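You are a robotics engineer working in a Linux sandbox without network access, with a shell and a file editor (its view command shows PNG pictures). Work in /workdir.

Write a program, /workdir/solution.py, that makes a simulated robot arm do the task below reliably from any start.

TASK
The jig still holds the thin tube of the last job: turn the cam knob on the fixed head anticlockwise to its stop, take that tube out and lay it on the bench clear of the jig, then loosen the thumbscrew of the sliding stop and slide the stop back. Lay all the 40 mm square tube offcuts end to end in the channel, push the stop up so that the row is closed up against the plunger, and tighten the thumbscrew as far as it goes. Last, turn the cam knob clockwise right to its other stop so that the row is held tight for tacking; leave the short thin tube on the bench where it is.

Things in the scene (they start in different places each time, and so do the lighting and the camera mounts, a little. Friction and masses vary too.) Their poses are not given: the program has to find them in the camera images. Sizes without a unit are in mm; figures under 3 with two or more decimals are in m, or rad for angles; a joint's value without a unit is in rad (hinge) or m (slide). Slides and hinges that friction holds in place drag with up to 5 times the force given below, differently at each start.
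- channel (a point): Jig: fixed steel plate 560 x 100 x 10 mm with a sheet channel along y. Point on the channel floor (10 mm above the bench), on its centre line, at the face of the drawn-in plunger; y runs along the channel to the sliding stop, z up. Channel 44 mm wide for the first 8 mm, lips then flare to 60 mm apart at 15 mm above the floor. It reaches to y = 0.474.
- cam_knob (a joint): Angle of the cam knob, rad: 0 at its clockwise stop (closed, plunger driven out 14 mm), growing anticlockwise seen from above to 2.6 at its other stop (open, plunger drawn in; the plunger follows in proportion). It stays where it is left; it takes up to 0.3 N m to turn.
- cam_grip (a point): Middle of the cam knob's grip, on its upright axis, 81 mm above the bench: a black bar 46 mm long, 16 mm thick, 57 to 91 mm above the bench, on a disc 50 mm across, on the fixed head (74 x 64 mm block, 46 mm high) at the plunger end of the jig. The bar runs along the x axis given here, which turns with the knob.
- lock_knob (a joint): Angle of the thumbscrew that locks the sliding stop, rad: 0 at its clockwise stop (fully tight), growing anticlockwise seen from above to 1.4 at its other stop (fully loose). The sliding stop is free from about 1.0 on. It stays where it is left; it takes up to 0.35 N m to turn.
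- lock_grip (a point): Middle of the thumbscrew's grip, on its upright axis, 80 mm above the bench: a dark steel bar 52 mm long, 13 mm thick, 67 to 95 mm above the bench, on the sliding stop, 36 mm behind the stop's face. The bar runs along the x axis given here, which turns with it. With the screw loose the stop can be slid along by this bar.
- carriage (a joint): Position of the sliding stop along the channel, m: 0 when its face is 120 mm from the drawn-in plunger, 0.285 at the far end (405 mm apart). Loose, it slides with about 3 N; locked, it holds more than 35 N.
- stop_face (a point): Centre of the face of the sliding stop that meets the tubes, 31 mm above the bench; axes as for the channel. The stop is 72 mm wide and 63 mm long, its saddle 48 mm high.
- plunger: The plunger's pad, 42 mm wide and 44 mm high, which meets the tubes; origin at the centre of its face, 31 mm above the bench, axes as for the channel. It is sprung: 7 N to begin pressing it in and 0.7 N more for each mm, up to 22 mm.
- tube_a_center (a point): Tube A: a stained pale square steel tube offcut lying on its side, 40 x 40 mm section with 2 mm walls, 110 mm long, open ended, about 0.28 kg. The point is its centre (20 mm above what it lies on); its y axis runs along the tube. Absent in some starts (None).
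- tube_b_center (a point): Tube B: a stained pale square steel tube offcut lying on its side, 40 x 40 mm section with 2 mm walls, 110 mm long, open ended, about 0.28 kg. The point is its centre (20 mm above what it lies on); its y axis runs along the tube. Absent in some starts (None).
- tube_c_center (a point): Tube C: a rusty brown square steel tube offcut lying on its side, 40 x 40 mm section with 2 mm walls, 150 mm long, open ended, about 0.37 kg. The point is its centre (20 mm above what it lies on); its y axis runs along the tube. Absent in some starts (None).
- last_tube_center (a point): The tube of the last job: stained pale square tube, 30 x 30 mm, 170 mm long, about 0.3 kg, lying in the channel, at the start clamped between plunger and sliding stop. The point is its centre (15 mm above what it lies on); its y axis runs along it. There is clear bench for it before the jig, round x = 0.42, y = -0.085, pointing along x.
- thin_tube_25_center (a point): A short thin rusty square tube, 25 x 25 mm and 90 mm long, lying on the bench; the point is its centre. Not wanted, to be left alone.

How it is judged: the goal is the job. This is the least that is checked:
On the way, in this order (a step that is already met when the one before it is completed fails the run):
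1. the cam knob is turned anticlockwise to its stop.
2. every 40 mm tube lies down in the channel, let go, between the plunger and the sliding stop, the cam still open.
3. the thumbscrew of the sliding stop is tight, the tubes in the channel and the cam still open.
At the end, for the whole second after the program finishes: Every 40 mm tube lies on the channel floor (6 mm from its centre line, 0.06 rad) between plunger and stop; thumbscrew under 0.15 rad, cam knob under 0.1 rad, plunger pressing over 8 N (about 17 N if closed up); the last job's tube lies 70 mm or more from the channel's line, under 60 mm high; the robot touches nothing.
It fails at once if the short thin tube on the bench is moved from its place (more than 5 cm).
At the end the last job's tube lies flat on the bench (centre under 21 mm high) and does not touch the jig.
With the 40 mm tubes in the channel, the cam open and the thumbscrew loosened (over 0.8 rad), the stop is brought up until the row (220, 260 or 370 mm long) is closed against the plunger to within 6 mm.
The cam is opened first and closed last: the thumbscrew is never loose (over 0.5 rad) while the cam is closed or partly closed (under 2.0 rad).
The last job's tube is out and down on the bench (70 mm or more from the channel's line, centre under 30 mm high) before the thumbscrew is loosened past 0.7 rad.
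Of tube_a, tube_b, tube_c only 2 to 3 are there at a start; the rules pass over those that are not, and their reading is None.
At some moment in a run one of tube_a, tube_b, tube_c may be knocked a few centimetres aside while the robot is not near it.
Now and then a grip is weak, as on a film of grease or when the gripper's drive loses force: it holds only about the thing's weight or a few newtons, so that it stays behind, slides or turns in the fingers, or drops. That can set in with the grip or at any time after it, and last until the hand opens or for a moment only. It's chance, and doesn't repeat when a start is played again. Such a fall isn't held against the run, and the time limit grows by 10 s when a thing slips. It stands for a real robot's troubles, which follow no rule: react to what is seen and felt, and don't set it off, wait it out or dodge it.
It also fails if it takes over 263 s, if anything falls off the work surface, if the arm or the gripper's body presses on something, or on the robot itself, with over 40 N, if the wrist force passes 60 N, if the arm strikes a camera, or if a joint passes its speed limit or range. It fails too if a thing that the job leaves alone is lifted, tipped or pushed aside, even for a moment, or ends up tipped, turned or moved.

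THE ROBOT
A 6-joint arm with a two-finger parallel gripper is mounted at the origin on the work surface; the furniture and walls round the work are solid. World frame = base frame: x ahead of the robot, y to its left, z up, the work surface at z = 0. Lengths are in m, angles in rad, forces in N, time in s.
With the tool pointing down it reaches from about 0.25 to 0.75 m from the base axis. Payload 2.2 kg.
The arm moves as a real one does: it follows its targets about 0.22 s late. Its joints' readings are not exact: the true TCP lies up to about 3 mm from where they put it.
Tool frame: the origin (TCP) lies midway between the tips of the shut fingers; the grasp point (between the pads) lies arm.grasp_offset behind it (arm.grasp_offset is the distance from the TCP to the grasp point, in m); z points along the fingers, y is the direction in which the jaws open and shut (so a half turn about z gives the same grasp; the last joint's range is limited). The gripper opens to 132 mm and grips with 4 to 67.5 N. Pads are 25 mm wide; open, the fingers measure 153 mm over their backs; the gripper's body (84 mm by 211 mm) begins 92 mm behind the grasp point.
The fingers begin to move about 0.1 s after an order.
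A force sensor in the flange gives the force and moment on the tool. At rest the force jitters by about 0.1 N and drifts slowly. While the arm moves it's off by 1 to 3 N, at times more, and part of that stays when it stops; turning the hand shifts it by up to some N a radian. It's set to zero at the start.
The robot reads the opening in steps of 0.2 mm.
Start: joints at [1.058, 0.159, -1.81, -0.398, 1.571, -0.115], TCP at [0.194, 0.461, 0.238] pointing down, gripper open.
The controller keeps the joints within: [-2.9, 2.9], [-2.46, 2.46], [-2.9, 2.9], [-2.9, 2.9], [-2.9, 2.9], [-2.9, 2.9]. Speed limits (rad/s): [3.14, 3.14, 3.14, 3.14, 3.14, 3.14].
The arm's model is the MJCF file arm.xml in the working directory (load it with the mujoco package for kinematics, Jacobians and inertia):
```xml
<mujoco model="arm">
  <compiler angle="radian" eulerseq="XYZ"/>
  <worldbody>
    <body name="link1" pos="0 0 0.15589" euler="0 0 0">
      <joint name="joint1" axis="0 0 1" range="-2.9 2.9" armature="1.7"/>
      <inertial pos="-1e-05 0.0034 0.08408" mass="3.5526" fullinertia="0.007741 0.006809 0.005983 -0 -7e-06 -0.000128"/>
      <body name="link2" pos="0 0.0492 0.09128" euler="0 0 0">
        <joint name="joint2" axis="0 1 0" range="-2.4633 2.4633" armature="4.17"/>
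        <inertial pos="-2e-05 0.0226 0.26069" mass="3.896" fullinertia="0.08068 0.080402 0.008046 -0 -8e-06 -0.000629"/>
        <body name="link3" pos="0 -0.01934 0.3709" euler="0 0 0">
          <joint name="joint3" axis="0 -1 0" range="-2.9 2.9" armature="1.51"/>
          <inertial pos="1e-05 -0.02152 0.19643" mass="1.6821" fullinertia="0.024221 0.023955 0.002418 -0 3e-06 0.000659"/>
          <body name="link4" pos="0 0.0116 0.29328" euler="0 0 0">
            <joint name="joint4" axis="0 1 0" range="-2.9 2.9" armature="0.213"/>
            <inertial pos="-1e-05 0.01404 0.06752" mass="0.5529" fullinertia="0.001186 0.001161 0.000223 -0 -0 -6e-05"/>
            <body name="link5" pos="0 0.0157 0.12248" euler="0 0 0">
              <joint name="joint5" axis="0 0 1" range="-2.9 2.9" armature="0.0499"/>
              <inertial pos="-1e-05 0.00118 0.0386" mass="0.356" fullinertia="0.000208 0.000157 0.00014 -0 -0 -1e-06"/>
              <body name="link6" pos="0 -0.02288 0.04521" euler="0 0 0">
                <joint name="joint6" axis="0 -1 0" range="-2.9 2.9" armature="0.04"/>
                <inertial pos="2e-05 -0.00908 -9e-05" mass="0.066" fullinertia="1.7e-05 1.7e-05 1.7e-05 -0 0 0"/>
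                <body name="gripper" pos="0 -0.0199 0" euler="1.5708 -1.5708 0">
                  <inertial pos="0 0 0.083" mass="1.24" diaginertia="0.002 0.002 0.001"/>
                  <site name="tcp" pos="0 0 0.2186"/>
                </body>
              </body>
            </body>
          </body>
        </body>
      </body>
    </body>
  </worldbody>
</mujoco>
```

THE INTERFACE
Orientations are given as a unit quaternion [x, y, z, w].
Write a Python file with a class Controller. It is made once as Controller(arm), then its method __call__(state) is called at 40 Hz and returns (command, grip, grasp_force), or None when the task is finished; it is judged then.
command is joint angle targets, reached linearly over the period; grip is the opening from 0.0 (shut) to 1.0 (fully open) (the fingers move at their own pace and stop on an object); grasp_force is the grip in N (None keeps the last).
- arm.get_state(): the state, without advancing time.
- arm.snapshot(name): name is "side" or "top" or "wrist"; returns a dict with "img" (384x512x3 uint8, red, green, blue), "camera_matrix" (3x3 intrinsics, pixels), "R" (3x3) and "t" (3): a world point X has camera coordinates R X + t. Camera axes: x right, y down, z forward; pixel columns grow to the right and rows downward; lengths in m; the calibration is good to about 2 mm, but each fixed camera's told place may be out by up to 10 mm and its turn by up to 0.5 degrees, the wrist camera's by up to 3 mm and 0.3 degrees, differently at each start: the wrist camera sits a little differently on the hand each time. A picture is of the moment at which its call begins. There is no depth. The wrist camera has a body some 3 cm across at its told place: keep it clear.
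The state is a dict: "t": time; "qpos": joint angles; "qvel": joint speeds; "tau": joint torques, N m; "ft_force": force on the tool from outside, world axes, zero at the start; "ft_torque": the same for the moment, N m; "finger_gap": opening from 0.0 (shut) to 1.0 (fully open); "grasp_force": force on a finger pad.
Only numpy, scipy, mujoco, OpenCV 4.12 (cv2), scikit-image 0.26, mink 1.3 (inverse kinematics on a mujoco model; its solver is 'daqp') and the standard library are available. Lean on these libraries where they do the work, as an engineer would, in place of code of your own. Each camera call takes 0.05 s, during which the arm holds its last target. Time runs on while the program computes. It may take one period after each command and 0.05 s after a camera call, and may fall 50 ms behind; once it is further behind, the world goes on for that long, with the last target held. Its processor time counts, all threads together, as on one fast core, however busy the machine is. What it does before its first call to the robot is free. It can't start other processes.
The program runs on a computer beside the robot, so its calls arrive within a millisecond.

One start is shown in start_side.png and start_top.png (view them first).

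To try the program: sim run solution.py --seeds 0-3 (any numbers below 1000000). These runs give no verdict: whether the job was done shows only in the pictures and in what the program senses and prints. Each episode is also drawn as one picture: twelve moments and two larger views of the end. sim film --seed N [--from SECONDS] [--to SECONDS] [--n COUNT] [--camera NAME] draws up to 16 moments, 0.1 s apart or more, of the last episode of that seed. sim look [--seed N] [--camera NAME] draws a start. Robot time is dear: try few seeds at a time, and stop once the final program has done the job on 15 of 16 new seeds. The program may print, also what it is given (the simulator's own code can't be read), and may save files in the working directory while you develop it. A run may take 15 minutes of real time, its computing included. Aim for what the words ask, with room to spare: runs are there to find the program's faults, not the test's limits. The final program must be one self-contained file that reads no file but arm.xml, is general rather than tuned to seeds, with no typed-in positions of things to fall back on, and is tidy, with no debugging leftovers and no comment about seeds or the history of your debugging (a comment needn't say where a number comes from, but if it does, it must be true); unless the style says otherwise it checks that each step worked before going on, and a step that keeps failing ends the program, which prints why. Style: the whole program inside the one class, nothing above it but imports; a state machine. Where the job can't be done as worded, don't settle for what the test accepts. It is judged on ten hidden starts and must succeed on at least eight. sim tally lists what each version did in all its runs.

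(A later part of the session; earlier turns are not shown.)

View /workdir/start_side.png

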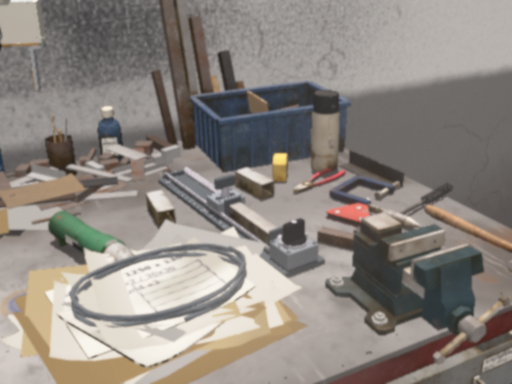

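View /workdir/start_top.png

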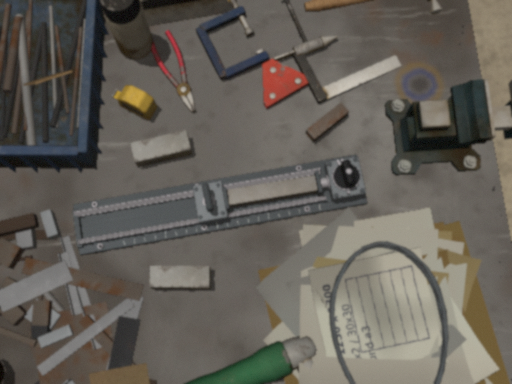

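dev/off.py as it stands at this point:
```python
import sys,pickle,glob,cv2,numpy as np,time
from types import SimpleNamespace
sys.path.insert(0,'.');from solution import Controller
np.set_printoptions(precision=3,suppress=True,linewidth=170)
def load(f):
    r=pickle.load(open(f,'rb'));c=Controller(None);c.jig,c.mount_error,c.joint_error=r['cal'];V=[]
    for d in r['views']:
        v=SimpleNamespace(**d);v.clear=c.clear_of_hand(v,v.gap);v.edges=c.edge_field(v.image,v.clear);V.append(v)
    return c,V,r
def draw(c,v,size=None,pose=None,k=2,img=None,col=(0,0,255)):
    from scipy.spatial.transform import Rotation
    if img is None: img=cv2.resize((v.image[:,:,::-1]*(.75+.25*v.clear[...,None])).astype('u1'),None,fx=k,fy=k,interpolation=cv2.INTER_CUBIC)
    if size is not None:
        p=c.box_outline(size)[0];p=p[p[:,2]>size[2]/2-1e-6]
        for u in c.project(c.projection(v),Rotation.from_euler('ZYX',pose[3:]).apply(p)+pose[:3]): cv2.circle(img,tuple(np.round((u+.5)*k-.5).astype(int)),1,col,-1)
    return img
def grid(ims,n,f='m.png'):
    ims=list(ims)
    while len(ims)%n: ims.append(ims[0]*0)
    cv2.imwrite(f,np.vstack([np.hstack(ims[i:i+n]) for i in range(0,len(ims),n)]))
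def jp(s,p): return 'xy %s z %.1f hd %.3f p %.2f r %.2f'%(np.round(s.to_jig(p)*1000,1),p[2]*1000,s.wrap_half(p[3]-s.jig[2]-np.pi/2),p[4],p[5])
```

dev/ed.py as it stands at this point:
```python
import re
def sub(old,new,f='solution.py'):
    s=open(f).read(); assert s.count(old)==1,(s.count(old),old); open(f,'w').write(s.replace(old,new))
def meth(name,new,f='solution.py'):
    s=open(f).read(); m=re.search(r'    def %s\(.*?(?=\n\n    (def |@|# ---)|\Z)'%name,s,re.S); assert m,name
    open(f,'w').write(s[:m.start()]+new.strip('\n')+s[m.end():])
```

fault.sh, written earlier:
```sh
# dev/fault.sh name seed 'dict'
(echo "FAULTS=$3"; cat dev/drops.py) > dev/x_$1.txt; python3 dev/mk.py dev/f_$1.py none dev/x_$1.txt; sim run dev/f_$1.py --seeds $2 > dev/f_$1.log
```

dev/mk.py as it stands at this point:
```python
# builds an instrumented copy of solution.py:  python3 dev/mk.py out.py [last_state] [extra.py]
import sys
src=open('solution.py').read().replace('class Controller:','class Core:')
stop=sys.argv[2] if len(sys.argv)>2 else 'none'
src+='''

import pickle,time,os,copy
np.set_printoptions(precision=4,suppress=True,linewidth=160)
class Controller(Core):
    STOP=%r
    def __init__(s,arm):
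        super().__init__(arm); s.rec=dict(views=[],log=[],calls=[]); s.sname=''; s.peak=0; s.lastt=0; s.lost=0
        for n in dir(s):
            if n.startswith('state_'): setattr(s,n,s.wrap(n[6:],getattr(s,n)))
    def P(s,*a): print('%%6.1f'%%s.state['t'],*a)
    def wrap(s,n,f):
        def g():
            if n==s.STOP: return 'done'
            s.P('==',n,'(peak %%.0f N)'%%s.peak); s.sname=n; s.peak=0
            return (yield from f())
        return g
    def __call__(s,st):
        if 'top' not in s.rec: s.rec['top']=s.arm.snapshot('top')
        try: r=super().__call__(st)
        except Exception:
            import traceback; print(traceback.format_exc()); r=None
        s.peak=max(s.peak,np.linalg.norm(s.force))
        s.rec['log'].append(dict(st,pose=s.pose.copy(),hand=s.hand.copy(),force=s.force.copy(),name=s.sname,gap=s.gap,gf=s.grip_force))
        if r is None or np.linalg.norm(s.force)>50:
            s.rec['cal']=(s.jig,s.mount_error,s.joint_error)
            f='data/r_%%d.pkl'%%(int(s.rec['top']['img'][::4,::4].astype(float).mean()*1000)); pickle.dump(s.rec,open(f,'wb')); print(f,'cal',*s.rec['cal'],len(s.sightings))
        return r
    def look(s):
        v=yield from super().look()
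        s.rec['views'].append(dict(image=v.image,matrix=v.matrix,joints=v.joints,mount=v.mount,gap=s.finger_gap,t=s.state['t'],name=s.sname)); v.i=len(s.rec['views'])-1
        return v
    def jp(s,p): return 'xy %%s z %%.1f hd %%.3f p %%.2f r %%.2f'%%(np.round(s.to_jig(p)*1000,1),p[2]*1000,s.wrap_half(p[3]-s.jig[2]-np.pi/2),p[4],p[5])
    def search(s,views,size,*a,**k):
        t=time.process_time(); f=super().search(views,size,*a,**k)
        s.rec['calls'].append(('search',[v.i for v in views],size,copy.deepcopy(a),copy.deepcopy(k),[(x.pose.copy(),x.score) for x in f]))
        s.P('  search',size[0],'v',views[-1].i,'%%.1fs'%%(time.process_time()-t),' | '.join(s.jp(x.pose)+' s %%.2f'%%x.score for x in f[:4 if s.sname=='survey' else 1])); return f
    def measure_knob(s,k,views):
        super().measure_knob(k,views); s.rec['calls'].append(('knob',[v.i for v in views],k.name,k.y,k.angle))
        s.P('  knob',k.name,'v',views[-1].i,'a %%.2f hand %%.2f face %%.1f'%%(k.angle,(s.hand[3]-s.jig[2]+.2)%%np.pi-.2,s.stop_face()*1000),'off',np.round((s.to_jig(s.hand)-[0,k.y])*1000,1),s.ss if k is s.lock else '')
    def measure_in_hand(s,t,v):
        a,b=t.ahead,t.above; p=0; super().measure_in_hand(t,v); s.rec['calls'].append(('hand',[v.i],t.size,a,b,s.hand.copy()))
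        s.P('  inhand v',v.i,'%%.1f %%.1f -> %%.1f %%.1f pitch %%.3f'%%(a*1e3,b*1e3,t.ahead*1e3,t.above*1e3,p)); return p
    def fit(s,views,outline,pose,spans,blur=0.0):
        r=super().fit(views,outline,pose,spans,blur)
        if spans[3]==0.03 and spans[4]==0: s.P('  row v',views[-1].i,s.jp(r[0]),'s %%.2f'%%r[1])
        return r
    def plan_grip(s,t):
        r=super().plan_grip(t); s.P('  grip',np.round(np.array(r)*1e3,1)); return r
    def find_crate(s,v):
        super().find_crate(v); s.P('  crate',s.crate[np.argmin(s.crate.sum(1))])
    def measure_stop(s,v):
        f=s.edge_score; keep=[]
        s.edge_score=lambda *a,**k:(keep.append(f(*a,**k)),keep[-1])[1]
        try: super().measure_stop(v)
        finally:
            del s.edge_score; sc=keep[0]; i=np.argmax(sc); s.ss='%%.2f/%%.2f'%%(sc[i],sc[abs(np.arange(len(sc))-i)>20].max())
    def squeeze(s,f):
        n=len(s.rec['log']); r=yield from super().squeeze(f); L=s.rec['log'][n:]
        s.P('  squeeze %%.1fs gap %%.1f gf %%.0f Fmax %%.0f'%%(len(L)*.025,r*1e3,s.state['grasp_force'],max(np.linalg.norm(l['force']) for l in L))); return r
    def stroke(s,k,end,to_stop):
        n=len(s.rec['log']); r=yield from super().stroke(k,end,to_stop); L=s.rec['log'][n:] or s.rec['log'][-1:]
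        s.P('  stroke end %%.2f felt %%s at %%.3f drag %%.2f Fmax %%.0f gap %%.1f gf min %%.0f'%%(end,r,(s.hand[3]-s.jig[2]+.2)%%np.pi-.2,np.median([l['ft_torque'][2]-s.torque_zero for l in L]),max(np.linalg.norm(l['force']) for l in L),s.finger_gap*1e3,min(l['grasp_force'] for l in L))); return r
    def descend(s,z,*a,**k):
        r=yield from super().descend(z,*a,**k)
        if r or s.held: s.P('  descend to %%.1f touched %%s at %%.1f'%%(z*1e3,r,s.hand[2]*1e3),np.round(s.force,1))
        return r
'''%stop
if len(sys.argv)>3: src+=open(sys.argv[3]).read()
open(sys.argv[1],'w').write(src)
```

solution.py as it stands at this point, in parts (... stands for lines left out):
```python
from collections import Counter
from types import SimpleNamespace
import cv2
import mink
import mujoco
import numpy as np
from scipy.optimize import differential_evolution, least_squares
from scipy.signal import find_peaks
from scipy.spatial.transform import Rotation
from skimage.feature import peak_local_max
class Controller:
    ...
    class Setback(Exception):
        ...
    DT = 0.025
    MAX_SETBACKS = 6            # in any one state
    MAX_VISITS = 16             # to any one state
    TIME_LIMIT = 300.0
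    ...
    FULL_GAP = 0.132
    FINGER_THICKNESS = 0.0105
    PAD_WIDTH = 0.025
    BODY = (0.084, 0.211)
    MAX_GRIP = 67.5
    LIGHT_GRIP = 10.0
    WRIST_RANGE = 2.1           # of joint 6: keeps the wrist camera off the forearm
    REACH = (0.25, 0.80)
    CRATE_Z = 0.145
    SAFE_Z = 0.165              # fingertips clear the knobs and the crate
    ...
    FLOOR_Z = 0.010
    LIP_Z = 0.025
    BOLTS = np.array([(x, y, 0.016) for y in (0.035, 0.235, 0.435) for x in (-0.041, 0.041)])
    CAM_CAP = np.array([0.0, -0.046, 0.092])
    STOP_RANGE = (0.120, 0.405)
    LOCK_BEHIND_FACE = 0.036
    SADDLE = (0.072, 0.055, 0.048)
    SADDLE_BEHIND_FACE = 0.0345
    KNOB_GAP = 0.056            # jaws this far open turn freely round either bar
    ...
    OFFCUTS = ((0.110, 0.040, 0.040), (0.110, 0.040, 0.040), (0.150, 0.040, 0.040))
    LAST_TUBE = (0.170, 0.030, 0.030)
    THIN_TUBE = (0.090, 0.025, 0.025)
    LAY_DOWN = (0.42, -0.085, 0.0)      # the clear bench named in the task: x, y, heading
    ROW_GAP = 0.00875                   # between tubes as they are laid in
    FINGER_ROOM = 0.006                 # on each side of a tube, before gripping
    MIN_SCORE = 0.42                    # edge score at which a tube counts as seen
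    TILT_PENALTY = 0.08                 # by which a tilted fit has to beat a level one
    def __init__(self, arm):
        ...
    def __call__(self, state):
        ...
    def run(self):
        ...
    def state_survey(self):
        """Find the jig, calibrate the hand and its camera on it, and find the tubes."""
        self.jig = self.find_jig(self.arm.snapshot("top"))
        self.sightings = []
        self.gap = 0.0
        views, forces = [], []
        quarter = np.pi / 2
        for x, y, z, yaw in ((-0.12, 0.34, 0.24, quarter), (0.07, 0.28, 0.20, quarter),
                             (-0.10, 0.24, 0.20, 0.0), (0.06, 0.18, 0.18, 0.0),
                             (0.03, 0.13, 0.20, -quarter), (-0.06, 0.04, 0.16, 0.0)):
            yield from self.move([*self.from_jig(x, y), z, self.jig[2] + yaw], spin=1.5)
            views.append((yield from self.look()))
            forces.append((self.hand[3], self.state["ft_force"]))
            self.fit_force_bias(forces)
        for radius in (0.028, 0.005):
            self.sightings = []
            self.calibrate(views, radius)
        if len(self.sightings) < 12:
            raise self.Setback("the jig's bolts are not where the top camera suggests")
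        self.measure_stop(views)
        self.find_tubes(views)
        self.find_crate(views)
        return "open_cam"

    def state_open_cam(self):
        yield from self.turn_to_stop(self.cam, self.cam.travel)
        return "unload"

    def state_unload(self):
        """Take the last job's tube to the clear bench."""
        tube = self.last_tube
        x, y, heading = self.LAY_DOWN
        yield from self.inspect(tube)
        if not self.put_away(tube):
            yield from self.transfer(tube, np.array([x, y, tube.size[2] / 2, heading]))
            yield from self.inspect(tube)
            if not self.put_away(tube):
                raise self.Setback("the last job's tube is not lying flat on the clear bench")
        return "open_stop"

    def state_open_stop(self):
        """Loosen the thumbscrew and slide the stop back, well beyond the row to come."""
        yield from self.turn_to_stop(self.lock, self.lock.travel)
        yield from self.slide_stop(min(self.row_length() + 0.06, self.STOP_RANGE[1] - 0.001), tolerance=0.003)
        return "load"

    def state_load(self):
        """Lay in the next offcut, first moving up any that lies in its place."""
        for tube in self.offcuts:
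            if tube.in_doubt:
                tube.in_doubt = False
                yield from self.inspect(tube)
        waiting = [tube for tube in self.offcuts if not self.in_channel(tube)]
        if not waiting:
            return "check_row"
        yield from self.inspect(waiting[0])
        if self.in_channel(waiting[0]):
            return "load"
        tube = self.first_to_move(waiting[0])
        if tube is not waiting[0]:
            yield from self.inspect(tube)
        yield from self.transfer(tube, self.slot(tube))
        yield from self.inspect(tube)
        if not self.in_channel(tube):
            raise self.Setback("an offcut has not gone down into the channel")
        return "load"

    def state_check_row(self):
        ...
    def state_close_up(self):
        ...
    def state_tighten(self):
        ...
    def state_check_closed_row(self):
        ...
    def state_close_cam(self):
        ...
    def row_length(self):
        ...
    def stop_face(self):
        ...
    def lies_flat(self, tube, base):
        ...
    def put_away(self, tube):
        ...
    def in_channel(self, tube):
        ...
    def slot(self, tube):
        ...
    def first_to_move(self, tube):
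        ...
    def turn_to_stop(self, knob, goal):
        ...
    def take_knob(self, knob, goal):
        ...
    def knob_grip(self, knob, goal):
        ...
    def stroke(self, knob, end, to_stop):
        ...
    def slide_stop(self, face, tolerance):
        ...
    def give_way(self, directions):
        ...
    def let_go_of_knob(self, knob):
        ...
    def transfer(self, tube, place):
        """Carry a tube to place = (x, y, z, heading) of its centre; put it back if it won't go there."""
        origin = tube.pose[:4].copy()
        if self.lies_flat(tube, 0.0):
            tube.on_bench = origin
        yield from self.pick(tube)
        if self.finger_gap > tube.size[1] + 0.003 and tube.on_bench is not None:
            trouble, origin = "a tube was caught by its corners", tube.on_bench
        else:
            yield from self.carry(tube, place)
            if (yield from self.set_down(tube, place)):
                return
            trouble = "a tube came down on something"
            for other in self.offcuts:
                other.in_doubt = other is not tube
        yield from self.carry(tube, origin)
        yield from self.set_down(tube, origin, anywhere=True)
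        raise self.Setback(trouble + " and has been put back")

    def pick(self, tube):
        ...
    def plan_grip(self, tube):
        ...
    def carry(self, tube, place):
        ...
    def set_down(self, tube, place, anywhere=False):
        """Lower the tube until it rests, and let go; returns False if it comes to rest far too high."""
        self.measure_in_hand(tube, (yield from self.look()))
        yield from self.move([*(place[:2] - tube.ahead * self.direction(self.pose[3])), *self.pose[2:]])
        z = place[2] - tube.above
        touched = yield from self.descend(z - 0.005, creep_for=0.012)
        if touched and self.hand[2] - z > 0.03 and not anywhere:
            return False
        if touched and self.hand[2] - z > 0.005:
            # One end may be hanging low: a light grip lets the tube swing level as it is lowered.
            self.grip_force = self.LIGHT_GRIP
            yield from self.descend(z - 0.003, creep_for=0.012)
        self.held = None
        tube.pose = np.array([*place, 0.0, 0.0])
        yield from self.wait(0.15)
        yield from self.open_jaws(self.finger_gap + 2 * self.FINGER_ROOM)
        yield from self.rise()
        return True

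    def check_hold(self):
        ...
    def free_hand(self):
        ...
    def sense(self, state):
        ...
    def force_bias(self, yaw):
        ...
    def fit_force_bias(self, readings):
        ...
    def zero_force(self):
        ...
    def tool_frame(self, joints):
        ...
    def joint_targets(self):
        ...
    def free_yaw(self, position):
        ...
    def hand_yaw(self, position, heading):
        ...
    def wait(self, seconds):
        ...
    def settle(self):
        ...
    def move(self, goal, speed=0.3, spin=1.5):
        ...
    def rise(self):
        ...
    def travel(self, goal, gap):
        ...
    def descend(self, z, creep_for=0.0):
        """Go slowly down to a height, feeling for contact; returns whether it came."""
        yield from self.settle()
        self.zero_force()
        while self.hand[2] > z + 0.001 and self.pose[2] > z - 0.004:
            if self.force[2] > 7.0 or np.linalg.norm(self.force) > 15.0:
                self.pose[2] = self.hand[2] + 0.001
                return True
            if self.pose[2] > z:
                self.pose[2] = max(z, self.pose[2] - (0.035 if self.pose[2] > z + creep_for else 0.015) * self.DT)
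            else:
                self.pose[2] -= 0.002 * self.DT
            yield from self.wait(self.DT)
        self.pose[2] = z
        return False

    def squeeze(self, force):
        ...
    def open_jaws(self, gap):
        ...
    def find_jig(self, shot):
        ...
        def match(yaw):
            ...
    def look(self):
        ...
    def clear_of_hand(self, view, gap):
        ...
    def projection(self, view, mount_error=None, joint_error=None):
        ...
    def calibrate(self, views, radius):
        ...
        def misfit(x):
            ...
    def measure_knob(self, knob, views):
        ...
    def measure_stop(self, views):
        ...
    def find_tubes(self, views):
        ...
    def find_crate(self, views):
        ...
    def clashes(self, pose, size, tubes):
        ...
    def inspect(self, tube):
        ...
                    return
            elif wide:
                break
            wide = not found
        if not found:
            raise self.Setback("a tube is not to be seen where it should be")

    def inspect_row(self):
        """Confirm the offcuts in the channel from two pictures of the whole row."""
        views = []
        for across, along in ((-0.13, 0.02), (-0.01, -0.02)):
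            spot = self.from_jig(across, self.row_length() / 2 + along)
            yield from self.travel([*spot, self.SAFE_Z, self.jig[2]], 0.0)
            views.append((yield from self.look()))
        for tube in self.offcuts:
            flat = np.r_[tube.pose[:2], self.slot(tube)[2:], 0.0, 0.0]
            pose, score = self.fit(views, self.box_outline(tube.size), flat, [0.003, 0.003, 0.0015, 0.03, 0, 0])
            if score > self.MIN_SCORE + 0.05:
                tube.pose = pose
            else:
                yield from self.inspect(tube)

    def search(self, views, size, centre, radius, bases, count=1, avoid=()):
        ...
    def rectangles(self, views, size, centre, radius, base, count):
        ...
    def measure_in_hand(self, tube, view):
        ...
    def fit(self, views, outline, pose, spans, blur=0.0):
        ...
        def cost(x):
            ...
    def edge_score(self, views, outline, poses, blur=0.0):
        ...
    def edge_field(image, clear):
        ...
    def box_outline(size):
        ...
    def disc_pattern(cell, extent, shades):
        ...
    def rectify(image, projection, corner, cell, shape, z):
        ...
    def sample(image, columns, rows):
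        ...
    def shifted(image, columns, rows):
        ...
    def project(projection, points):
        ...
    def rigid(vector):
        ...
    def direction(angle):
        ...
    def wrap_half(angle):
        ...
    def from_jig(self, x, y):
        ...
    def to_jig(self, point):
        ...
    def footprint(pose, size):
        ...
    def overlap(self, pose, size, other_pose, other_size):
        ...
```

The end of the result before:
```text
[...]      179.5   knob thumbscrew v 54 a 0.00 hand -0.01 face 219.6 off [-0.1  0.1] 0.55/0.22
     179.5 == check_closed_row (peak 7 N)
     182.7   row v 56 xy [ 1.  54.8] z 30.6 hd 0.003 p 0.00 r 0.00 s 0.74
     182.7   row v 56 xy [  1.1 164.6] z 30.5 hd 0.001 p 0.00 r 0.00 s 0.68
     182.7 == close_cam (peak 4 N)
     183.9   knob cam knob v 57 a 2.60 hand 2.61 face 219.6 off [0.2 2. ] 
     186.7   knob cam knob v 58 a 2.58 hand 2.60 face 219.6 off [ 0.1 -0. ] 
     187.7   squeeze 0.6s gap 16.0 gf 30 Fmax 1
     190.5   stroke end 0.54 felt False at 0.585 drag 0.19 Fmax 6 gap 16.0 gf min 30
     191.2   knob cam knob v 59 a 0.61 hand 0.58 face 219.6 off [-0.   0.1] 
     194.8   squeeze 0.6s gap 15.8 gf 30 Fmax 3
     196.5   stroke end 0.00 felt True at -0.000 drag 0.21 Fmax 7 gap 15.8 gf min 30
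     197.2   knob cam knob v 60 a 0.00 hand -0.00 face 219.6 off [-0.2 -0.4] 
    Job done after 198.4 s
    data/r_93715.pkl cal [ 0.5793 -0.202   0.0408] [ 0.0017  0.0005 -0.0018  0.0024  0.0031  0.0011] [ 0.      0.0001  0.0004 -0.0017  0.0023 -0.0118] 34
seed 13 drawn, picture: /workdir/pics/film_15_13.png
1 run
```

```bash
cd /workdir; python3 - <<'E'
import sys;sys.path.insert(0,'dev')
from off import *
c,V,r=load('data/r_93715.pkl');ims=[]
for a,b in ((92.1,92.9),(85.6,86.8)):
  for l in [l for l in r['log'] if a<l['t']<b][::1 if a>90 else 3]: print('%.3f'%l['t'],'%.1f'%(l['hand'][2]*1e3),'%.1f'%((l['pose']-l['hand'])[2]*1e3),l['force'],'%.1f %.0f'%(l['finger_gap']*132,l['grasp_force']))
c.MIN_SCORE=.2
for x in c.search(V[:6],c.THIN_TUBE,c.from_jig(0,.22),.36,[0.],count=6): print(jp(c,x.pose),x.score)
grid([draw(c,v,k=1) for v in V[:6]+[V[22],V[25],V[45]]],3)
E
```

View /workdir/m.png

```text
92.125 34.5 -7.6 [0.068 0.041 0.321] 49.9 54
92.150 33.6 -7.1 [-0.346  0.086  0.352] 49.9 54
92.175 32.7 -6.6 [-0.343 -0.316  0.581] 49.9 54
92.200 31.9 -6.1 [0.107 0.    0.577] 49.9 54
92.225 31.0 -5.7 [ 0.102 -0.548 -0.266] 49.9 54
92.250 30.3 -5.3 [-0.405 -0.635  2.453] 49.9 55
92.275 31.2 1.0 [-17.745  -0.132  52.856] 45.2 64
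92.408 32.9 -0.7 [-4.53   0.34  37.887] 42.9 19
92.433 32.7 -0.5 [-11.345   0.709  50.332] 43.3 24
92.558 32.8 -0.6 [ 0.378  1.769 32.067] 43.3 18
92.583 33.0 -0.7 [ 4.836  1.542 25.463] 43.3 15
92.608 33.0 -0.8 [ 5.393  1.251 23.113] 43.3 15
92.633 33.0 -0.8 [ 5.051  0.623 23.084] 43.3 14
92.658 33.1 -0.8 [ 4.944  0.206 22.35 ] 43.3 14
92.683 33.1 -0.8 [ 4.52   0.629 21.917] 43.3 14
92.708 33.1 -0.9 [ 4.679 -0.053 21.438] 43.3 14
92.733 33.1 -0.9 [ 4.631  0.245 20.85 ] 43.3 14
92.758 33.1 -0.9 [ 4.643 -0.329 20.667] 43.3 13
92.783 33.1 -0.9 [ 4.943  0.055 20.329] 43.3 13
92.808 33.1 -0.9 [ 4.617 -0.007 20.053] 43.3 13
92.833 33.1 -0.9 [ 4.521  0.011 19.705] 43.3 13
92.858 33.1 -0.9 [ 4.747 -0.031 19.607] 43.3 13
92.883 33.1 -0.9 [ 4.073  0.506 19.683] 43.3 13
85.625 32.3 -0.3 [-0.2   -0.616  0.031] 68.4 0
85.700 32.1 -0.1 [0. 0. 0.] 68.4 0
85.775 32.1 -0.1 [-0.279 -0.122  0.255] 68.4 0
85.850 32.1 -0.1 [-0.129 -0.034 -0.079] 62.2 0
85.925 32.0 0.1 [-6.814 -2.187 11.24 ] 51.4 11
86.000 31.9 0.4 [-9.007 -0.484 12.33 ] 51.6 11
86.075 31.9 0.5 [-9.34  -0.199 11.877] 51.6 11
86.150 31.9 0.7 [-8.033 -0.584 12.911] 51.2 16
86.225 31.7 1.0 [-7.299 -1.334 10.71 ] 51.2 16
86.300 31.5 1.3 [-4.569 -1.761  8.113] 50.9 26
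86.375 31.4 1.5 [-4.403 -1.184  7.7  ] 50.7 28
86.450 31.3 1.6 [-2.776 -0.781  6.344] 50.5 37
86.525 31.1 1.8 [-1.473 -0.518  4.507] 50.3 47
86.600 31.0 1.9 [-1.237  0.13   3.713] 50.1 55
86.675 31.0 1.9 [-1.154 -0.102  3.839] 49.9 56
86.750 30.9 2.9 [-0.808 -0.257  3.707] 49.9 56
xy [151.3 -55.9] z 13.2 hd 0.459 p 0.00 r 0.00 0.6844268251429528
xy [-2.4 53.7] z 13.6 hd -0.009 p 0.00 r 0.00 0.26550625793385896
xy [ -4.2 -18.8] z 12.6 hd 1.507 p 0.00 r 0.00 0.2190664335285323
xy [145.5 451.6] z 11.9 hd 1.490 p 0.00 r 0.00 0.20814064879240335
```

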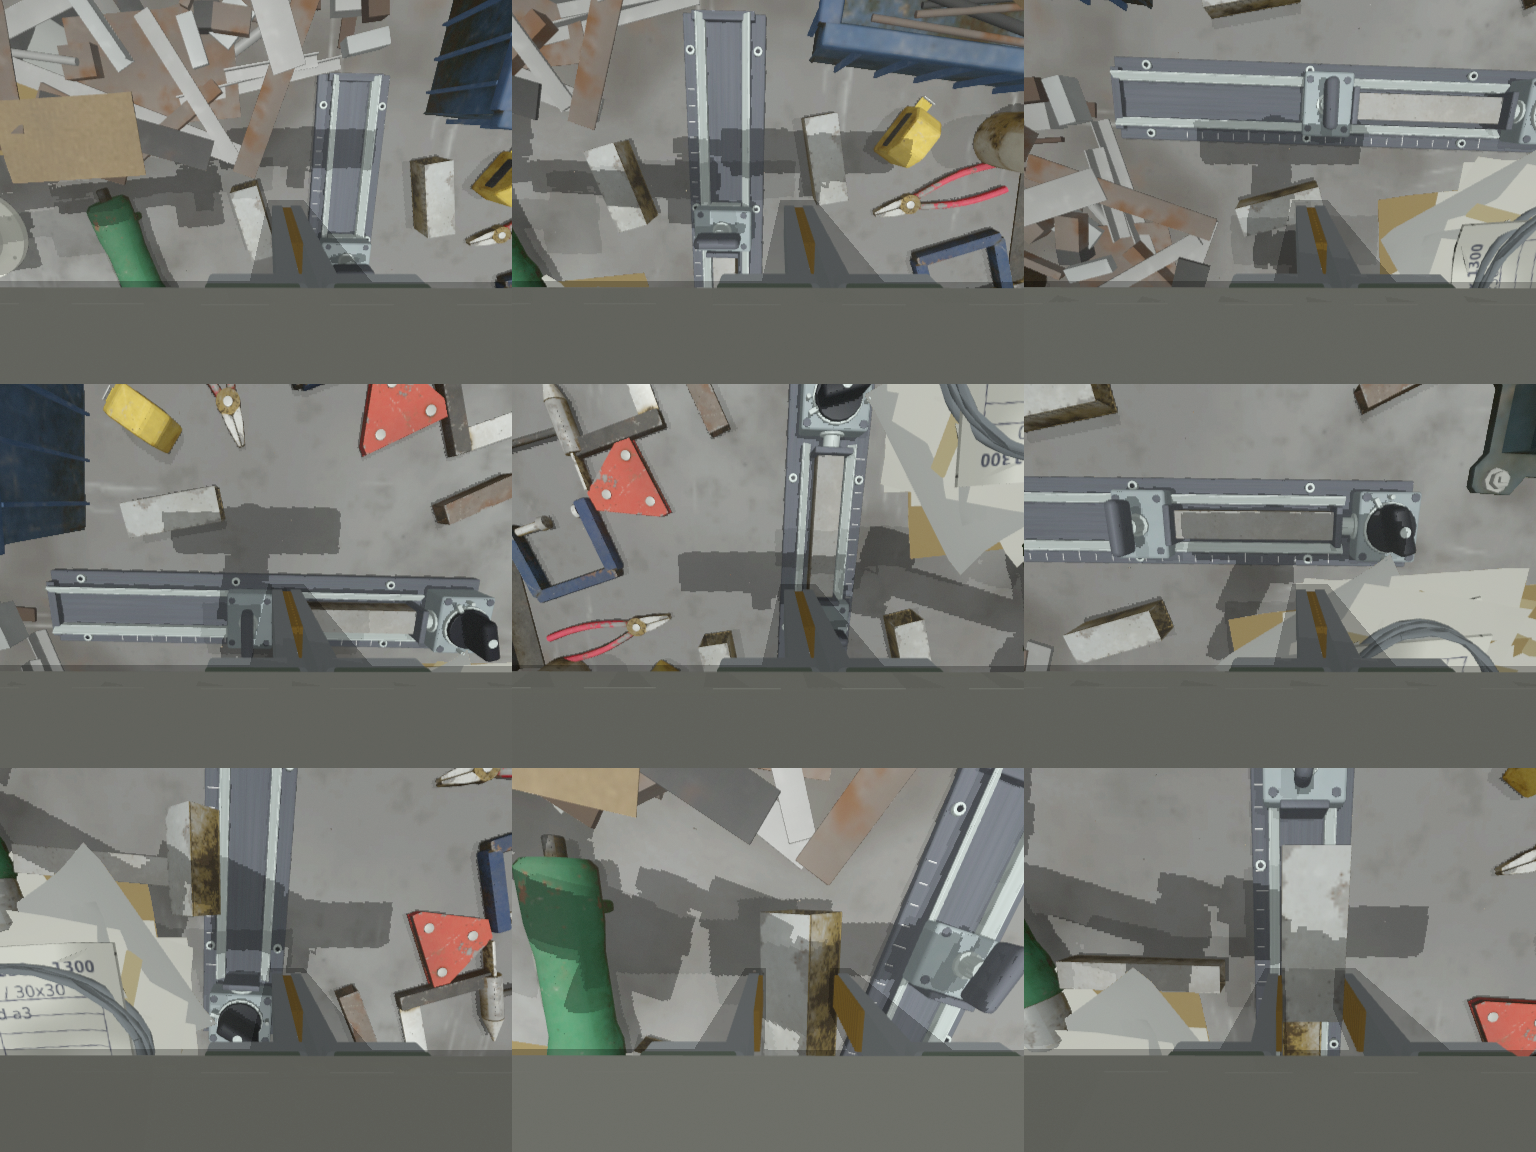

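```bash
cd /workdir; python3 - <<'E'
import sys;sys.path.insert(0,'dev')
from ed import *
sub("""        z = place[2] - tube.above
        touched""","""        self.grip_force = min(20.0 + 700.0 * abs(tube.ahead), self.MAX_GRIP)   # a hard grip would jolt on landing
        z = place[2] - tube.above
        touched""")
sub("(0.035 if self.pose[2]","(0.03 if self.pose[2]")
sub("""(-0.10, 0.24, 0.20, 0.0), (0.06, 0.18, 0.18, 0.0),
                             (0.03, 0.13, 0.20, -quarter), (-0.06, 0.04, 0.16, 0.0)):""","""(-0.08, 0.26, 0.22, 0.0), (0.06, 0.18, 0.18, 0.0),
                             (-0.03, 0.09, 0.22, -quarter), (0.0, 0.02, 0.18, 0.0)):""")
meth('state_unload','''
    def state_unload(self):
        """Take the last job's tube to the clear bench."""
        tube = self.last_tube
        yield from self.settle_doubts()
        yield from self.inspect(tube)
        if not self.put_away(tube):
            yield from self.transfer(tube, self.lay_down_place())
            yield from self.inspect(tube)
            if not self.put_away(tube):
                raise self.Setback("the last job's tube is not lying flat on the clear bench")
        return "open_stop"
''')
sub("""        for tube in self.offcuts:
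            if tube.in_doubt:
                tube.in_doubt = False
                yield from self.inspect(tube)
""","""        yield from self.settle_doubts()
""")
sub("""    def inspect_row(self):""",'''    def settle_doubts(self):
        for tube in self.offcuts:
            if tube.in_doubt:
                tube.in_doubt = False
                yield from self.inspect(tube)

    def inspect_row(self):''')
sub("other.in_doubt = other is not tube","other.in_doubt = other is not tube and np.linalg.norm(other.pose[:2] - place[:2]) < 0.25")
meth('put_away','''
    def lay_down_place(self):
        """The clear bench for the last job's tube, moved over if the jig or an offcut comes too near."""
        x, y, heading = self.LAY_DOWN
        place = np.array([x, y, self.LAST_TUBE[2] / 2, heading])
        place[0] -= max(0.062 - self.clearance(place, self.LAST_TUBE), 0.0)
        room = np.add(self.LAST_TUBE, [0.01, 0.045, 0.0])
        while place[1] > y - 0.04 and any(self.overlap(place, room, tube.pose, tube.size) for tube in self.offcuts):
            place[1] -= 0.005
        return place

    def clearance(self, pose, size):
        """Distance of a box's nearest corner from the channel's line."""
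        return min(abs(self.to_jig(corner)[0]) for corner in self.footprint(pose, size))

    def put_away(self, tube):
        place = self.lay_down_place()
        return (self.lies_flat(tube, 0.0) and self.clearance(tube.pose, tube.size) > 0.056
                and np.linalg.norm(tube.pose[:2] - place[:2]) < 0.03
                and abs(self.wrap_half(tube.pose[3] - place[3])) < 0.4)
''')
sub("np.linalg.norm(s.force)>50","np.linalg.norm(s.force)>57",'dev/mk.py')
E
bash dev/fault.sh a 8 "{'slide1':2.0,'slide2':5.0,1:0.025,3:0.075,4:0.06}" & bash dev/fault.sh b 17 "{1:0.075,2:0.13,4:0.05,5:0.04}"; wait; grep -hv "squeeze\|knob cam" dev/f_a.log dev/f_b.log
```

```text
seed 8: ran (225.86 s, 19.88 s of it while the program computed)
  peaks (forces smoothed over 0.04 s; joint_speed as a share of its limit): {'wrist_N': 58.12, 'joint_speed': 0.56}
  printed:
       0.0 == survey (peak 0 N)
      11.4   search 0.17 v 5 0.1s xy [ 2.4 96.1] z 25.9 hd -0.005 p 0.00 r 0.00 s 0.71
      11.4   search 0.11 v 5 0.7s xy [116.8 265.4] z 20.9 hd -0.110 p 0.00 r 0.00 s 0.67
      11.4   search 0.15 v 5 0.7s xy [107.8  98.6] z 20.2 hd -0.310 p 0.00 r 0.00 s 0.65
      11.4   search 0.09 v 5 0.6s xy [ 98.2 -74.7] z 13.2 hd 0.331 p 0.00 r 0.00 s 0.70
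      11.4   crate [0.6594 0.2168]
      11.4 == open_cam (peak 10 N)
      21.2   stroke end 1.52 felt False at 1.474 drag -0.09 Fmax 8 gap 15.8 gf min 30
      28.3   stroke end 2.60 felt True at 2.606 drag -0.25 Fmax 10 gap 15.8 gf min 30
      29.0 == unload (peak 11 N)
      32.3   search 0.17 v 11 0.8s xy [ 2.5 95.8] z 24.1 hd -0.006 p 0.00 r 0.00 s 0.77
      32.3   grip [-0.  27.  39.1 42. ]
      39.6 ** forced drop
    40.1 s, unload: a tube has slipped out of the fingers
      41.4 == unload (peak 7 N)
      43.5   search 0.17 v 13 0.9s 
      47.9   search 0.17 v 16 1.4s xy [-118.7  121.7] z 14.8 hd 0.010 p 0.00 r 0.00 s 0.48
      51.8   search 0.17 v 18 0.9s xy [-118.8  128.5] z 13.8 hd 0.009 p 0.00 r 0.00 s 0.51
      51.8   grip [-0.   8.8 28.8 42. ]
      60.8   inhand v 19 -0.1 4.9 -> 7.1 4.9 pitch 0.000
      64.1   descend to 5.1 touched True at 8.8 [-1.3  0.8 12.1]
      67.8   search 0.17 v 21 0.8s xy [-172.1  128.7] z 13.7 hd 1.404 p 0.00 r 0.00 s 0.55
      67.8 == open_stop (peak 16 N)
      70.3   knob thumbscrew v 22 a 0.07 hand -0.00 face 181.4 off [-1.  -1.5] 0.51/0.13
      73.1   knob thumbscrew v 23 a 0.08 hand 0.00 face 181.2 off [0.  0.2] 0.53/0.21
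      76.9   stroke end 1.40 felt True at 1.413 drag -0.10 Fmax 9 gap 12.9 gf min 30
      77.6   knob thumbscrew v 24 a 1.40 hand 1.41 face 181.2 off [0.2 0.4] 0.60/0.16
      80.0 ** weak grip over
    data/r_97167.pkl cal [ 0.6113 -0.1846  0.1623] [-0.0006  0.0007 -0.0009 -0.0006  0.0024  0.0014] [ 0.      0.0006  0.0011 -0.0015  0.0027 -0.0131] 30
      80.7   knob thumbscrew v 25 a 1.40 hand 1.40 face 197.0 off [-0.9 14.4] 0.54/0.19
      82.1   knob thumbscrew v 26 a 1.40 hand 1.40 face 197.0 off [-0.2  0.5] 0.55/0.19
      84.9   knob thumbscrew v 27 a 1.40 hand 1.40 face 197.0 off [ 0.  -0.4] 0.61/0.14
      90.5   knob thumbscrew v 28 a 1.40 hand 1.40 face 319.8 off [-0.1  0. ] 0.60/0.18
      90.5 == load (peak 74 N)
      94.1   search 0.15 v 30 0.9s xy [118.9 137.7] z 20.5 hd -0.316 p 0.00 r 0.00 s 0.72
      97.0   search 0.15 v 32 0.9s xy [119.  138.1] z 20.4 hd -0.316 p 0.00 r 0.00 s 0.72
      97.0   grip [-0.  20.4 40.4 52. ]
     104.0 ** forced drop
    104.5 s, load: a tube has slipped out of the fingers
     106.2 == load (peak 6 N)
     108.3   search 0.15 v 34 0.8s 
     112.6   search 0.15 v 37 1.4s xy [140.1  89.1] z 19.9 hd -0.281 p 0.00 r 0.00 s 0.75
     116.5   search 0.15 v 39 0.8s xy [140.3  88.9] z 19.0 hd -0.280 p 0.00 r 0.00 s 0.85
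     116.5   grip [-0. 19. 39. 52.]
     123.8 ** forced drop
    124.3 s, load: a tube has slipped out of the fingers
     126.0 == load (peak 5 N)
     128.1   search 0.15 v 41 0.8s xy [ 1.2 89.9] z 29.7 hd 0.012 p 0.00 r 0.00 s 0.81
     128.1 == load (peak 4 N)
     131.4   search 0.11 v 43 0.7s xy [118.1 287. ] z 19.6 hd 0.002 p 0.00 r 0.00 s 0.69
     134.1   search 0.11 v 45 0.7s xy [118.  286.6] z 19.9 hd 0.002 p 0.00 r 0.00 s 0.71
     137.6   search 0.15 v 47 0.7s xy [ 1.2 89.9] z 29.3 hd 0.012 p 0.00 r 0.00 s 0.82
     137.6   grip [-0.  29.3 49.3 52. ]
     144.4   inhand v 48 -0.2 -0.1 -> 0.7 -0.1 pitch 0.000
     147.1   descend to 25.1 touched True at 29.4 [-1.4  0.2  7.6]
     150.6   search 0.15 v 50 0.8s xy [ 1.1 82.5] z 29.5 hd -0.002 p 0.00 r 0.00 s 0.80
     150.6 == load (peak 11 N)
     154.2   search 0.11 v 52 0.8s xy [118.  286.8] z 20.4 hd 0.004 p 0.00 r 0.00 s 0.68
     154.2   grip [-0.  20.4 40.4 52. ]
    159.5 s, load: the grip on a tube is only 15 N
     161.8 == load (peak 6 N)
     163.8   search 0.11 v 54 0.7s xy [118.  286.6] z 19.5 hd 0.005 p 0.00 r 0.00 s 0.68
     163.8   grip [-0.  19.5 39.5 52. ]
     171.7   inhand v 55 -0.1 -0.1 -> 1.4 -0.1 pitch 0.000
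     174.1   descend to 25.1 touched True at 34.7 [-1.2  0.1  8.7]
     177.6   search 0.11 v 57 0.7s xy [  1.3 220.7] z 30.7 hd -0.001 p 0.00 r 0.00 s 0.71
     177.6 == load (peak 12 N)
     177.6 == check_row (peak 0 N)
     181.5   row v 59 xy [ 1.2 82.4] z 29.5 hd -0.003 p 0.00 r 0.00 s 0.77
     181.5   row v 59 xy [  1.2 221.4] z 31.0 hd -0.002 p 0.00 r 0.00 s 0.76
     181.5 == close_up (peak 5 N)
     183.3   knob thumbscrew v 60 a 1.40 hand 1.39 face 319.6 off [-0.1 -0.7] 0.57/0.27
     186.1   knob thumbscrew v 61 a 1.40 hand 1.40 face 319.8 off [ 0.1 -0.2] 0.62/0.20
     190.4 ** weak grip over
     191.2   knob thumbscrew v 62 a 1.39 hand 1.40 face 280.6 off [ -1.2 -21.8] 0.56/0.14
     192.6   knob thumbscrew v 63 a 1.40 hand 1.39 face 280.6 off [-0.  -0.4] 0.57/0.21
     195.4   knob thumbscrew v 64 a 1.40 hand 1.39 face 280.6 off [ 0.1 -0.1] 0.61/0.15
     200.2   knob thumbscrew v 65 a 1.40 hand 1.40 face 259.6 off [-0.6 -0.5] 0.61/0.14
     200.2 == tighten (peak 29 N)
     204.3   stroke end 0.00 felt True at -0.008 drag 0.18 Fmax 4 gap 12.9 gf min 30
     205.0   knob thumbscrew v 66 a 0.00 hand -0.01 face 259.6 off [-0.3  0. ] 0.54/0.23
     205.0 == check_closed_row (peak 9 N)
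     208.3   row v 68 xy [ 1.2 74.5] z 29.2 hd -0.003 p 0.00 r 0.00 s 0.75
     208.3   row v 68 xy [  1.5 204.9] z 29.5 hd 0.002 p 0.00 r 0.00 s 0.74
     208.3 == close_cam (peak 3 N)
     216.4   stroke end 0.46 felt False at 0.511 drag 0.33 Fmax 3 gap 15.8 gf min 30
     222.4   stroke end 0.00 felt True at -0.021 drag 0.23 Fmax 2 gap 16.0 gf min 30
    Job done after 224.2 s
    data/r_97167.pkl cal [ 0.6113 -0.1846  0.1623] [-0.0006  0.0006 -0.0009 -0.0007  0.0024  0.0014] [-0.      0.0007  0.0012 -0.0015  0.0027 -0.0131] 39
seed 8 drawn, picture: /workdir/pics/film_16_8.png
1 run
seed 17: ran (103.76 s, 12.78 s of it while the program computed)
  peaks (forces smoothed over 0.04 s; joint_speed as a share of its limit): {'wrist_N': 17.34, 'joint_speed': 0.56}
  printed:
       0.0 == survey (peak 0 N)
      11.5   search 0.17 v 5 0.1s xy [-2.  98.2] z 26.4 hd 0.002 p 0.00 r 0.00 s 0.70
      11.5   search 0.11 v 5 0.6s xy [ 87.  158.8] z 20.8 hd 0.172 p 0.00 r 0.00 s 0.66 | xy [-134.6  322.3] z 20.8 hd -0.469 p 0.00 r 0.00 s 0.58
      11.5   search 0.15 v 5 0.7s xy [-143.8  304.5] z 20.8 hd -0.469 p 0.00 r 0.00 s 0.60 | xy [ 90.6 138.9] z 20.4 hd 0.171 p 0.00 r 0.00 s 0.45
      11.5   search 0.09 v 5 0.6s xy [122.7  19.1] z 12.7 hd 0.408 p 0.00 r 0.00 s 0.66
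      11.5   crate [0.6407 0.2147]
      11.5 == open_cam (peak 4 N)
      21.1   stroke end 1.52 felt False at 1.472 drag -0.25 Fmax 5 gap 15.8 gf min 30
      28.2   stroke end 2.60 felt True at 2.608 drag -0.14 Fmax 18 gap 15.8 gf min 30
      28.9 == unload (peak 18 N)
      32.2   search 0.17 v 11 0.9s xy [-2.  97.9] z 25.6 hd 0.002 p 0.00 r 0.00 s 0.81
      32.2   grip [-0.  27.  40.6 42. ]
      40.0 ** forced drop
    40.5 s, unload: a tube has slipped out of the fingers
      41.9 == unload (peak 7 N)
      44.0   search 0.17 v 13 0.9s 
      48.4   search 0.17 v 16 1.4s xy [ -5.8 105.1] z 40.0 hd 0.002 p 0.02 r 0.24 s 0.43
      52.5   search 0.17 v 18 0.8s 
    52.5 s, unload: a tube is not to be seen where it should be
      54.2 == unload (peak 3 N)
      55.9   search 0.17 v 20 0.8s 
      60.2   search 0.17 v 23 1.6s 
    60.2 s, unload: a tube is not to be seen where it should be
      62.8 == unload (peak 4 N)
      65.0   search 0.17 v 25 0.8s xy [ 3.6 88.8] z 33.7 hd -0.004 p 0.02 r -0.20 s 0.42
      65.0   grip [-0.  27.  48.7 47.4]
    70.5 s, unload: the fingers closed to 0 mm on a tube
      72.8 == unload (peak 3 N)
      74.8   search 0.17 v 27 0.8s xy [ 4.  84.3] z 37.1 hd 0.003 p 0.00 r -0.18 s 0.45
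      74.8   grip [-0.  27.9 52.1 46.9]
    80.4 s, unload: the fingers closed to 0 mm on a tube
      82.6 == unload (peak 3 N)
      84.7   search 0.17 v 29 0.7s xy [ 3.8 84.6] z 37.2 hd 0.001 p 0.00 r -0.17 s 0.46
      84.7   grip [-0.  28.2 52.2 46.6]
    90.2 s, unload: the fingers closed to 0 mm on a tube
      92.4 == unload (peak 4 N)
      94.5   search 0.17 v 31 0.9s xy [ 3.9 84.5] z 37.5 hd 0.003 p -0.00 r -0.17 s 0.48
      94.5   grip [-0.  28.5 52.5 46.6]
    100.2 s, unload: the fingers closed to 0 mm on a tube
    Giving up in state unload: the fingers closed to 0 mm on a tube
    data/r_84300.pkl cal [ 0.6126 -0.236   0.0906] [-0.     -0.0014 -0.0024 -0.0001  0.002   0.0012] [ 0.      0.0012  0.0018 -0.0002  0.0025 -0.0139] 28
seed 17 drawn, picture: /workdir/pics/film_17_17.png
1 run
```

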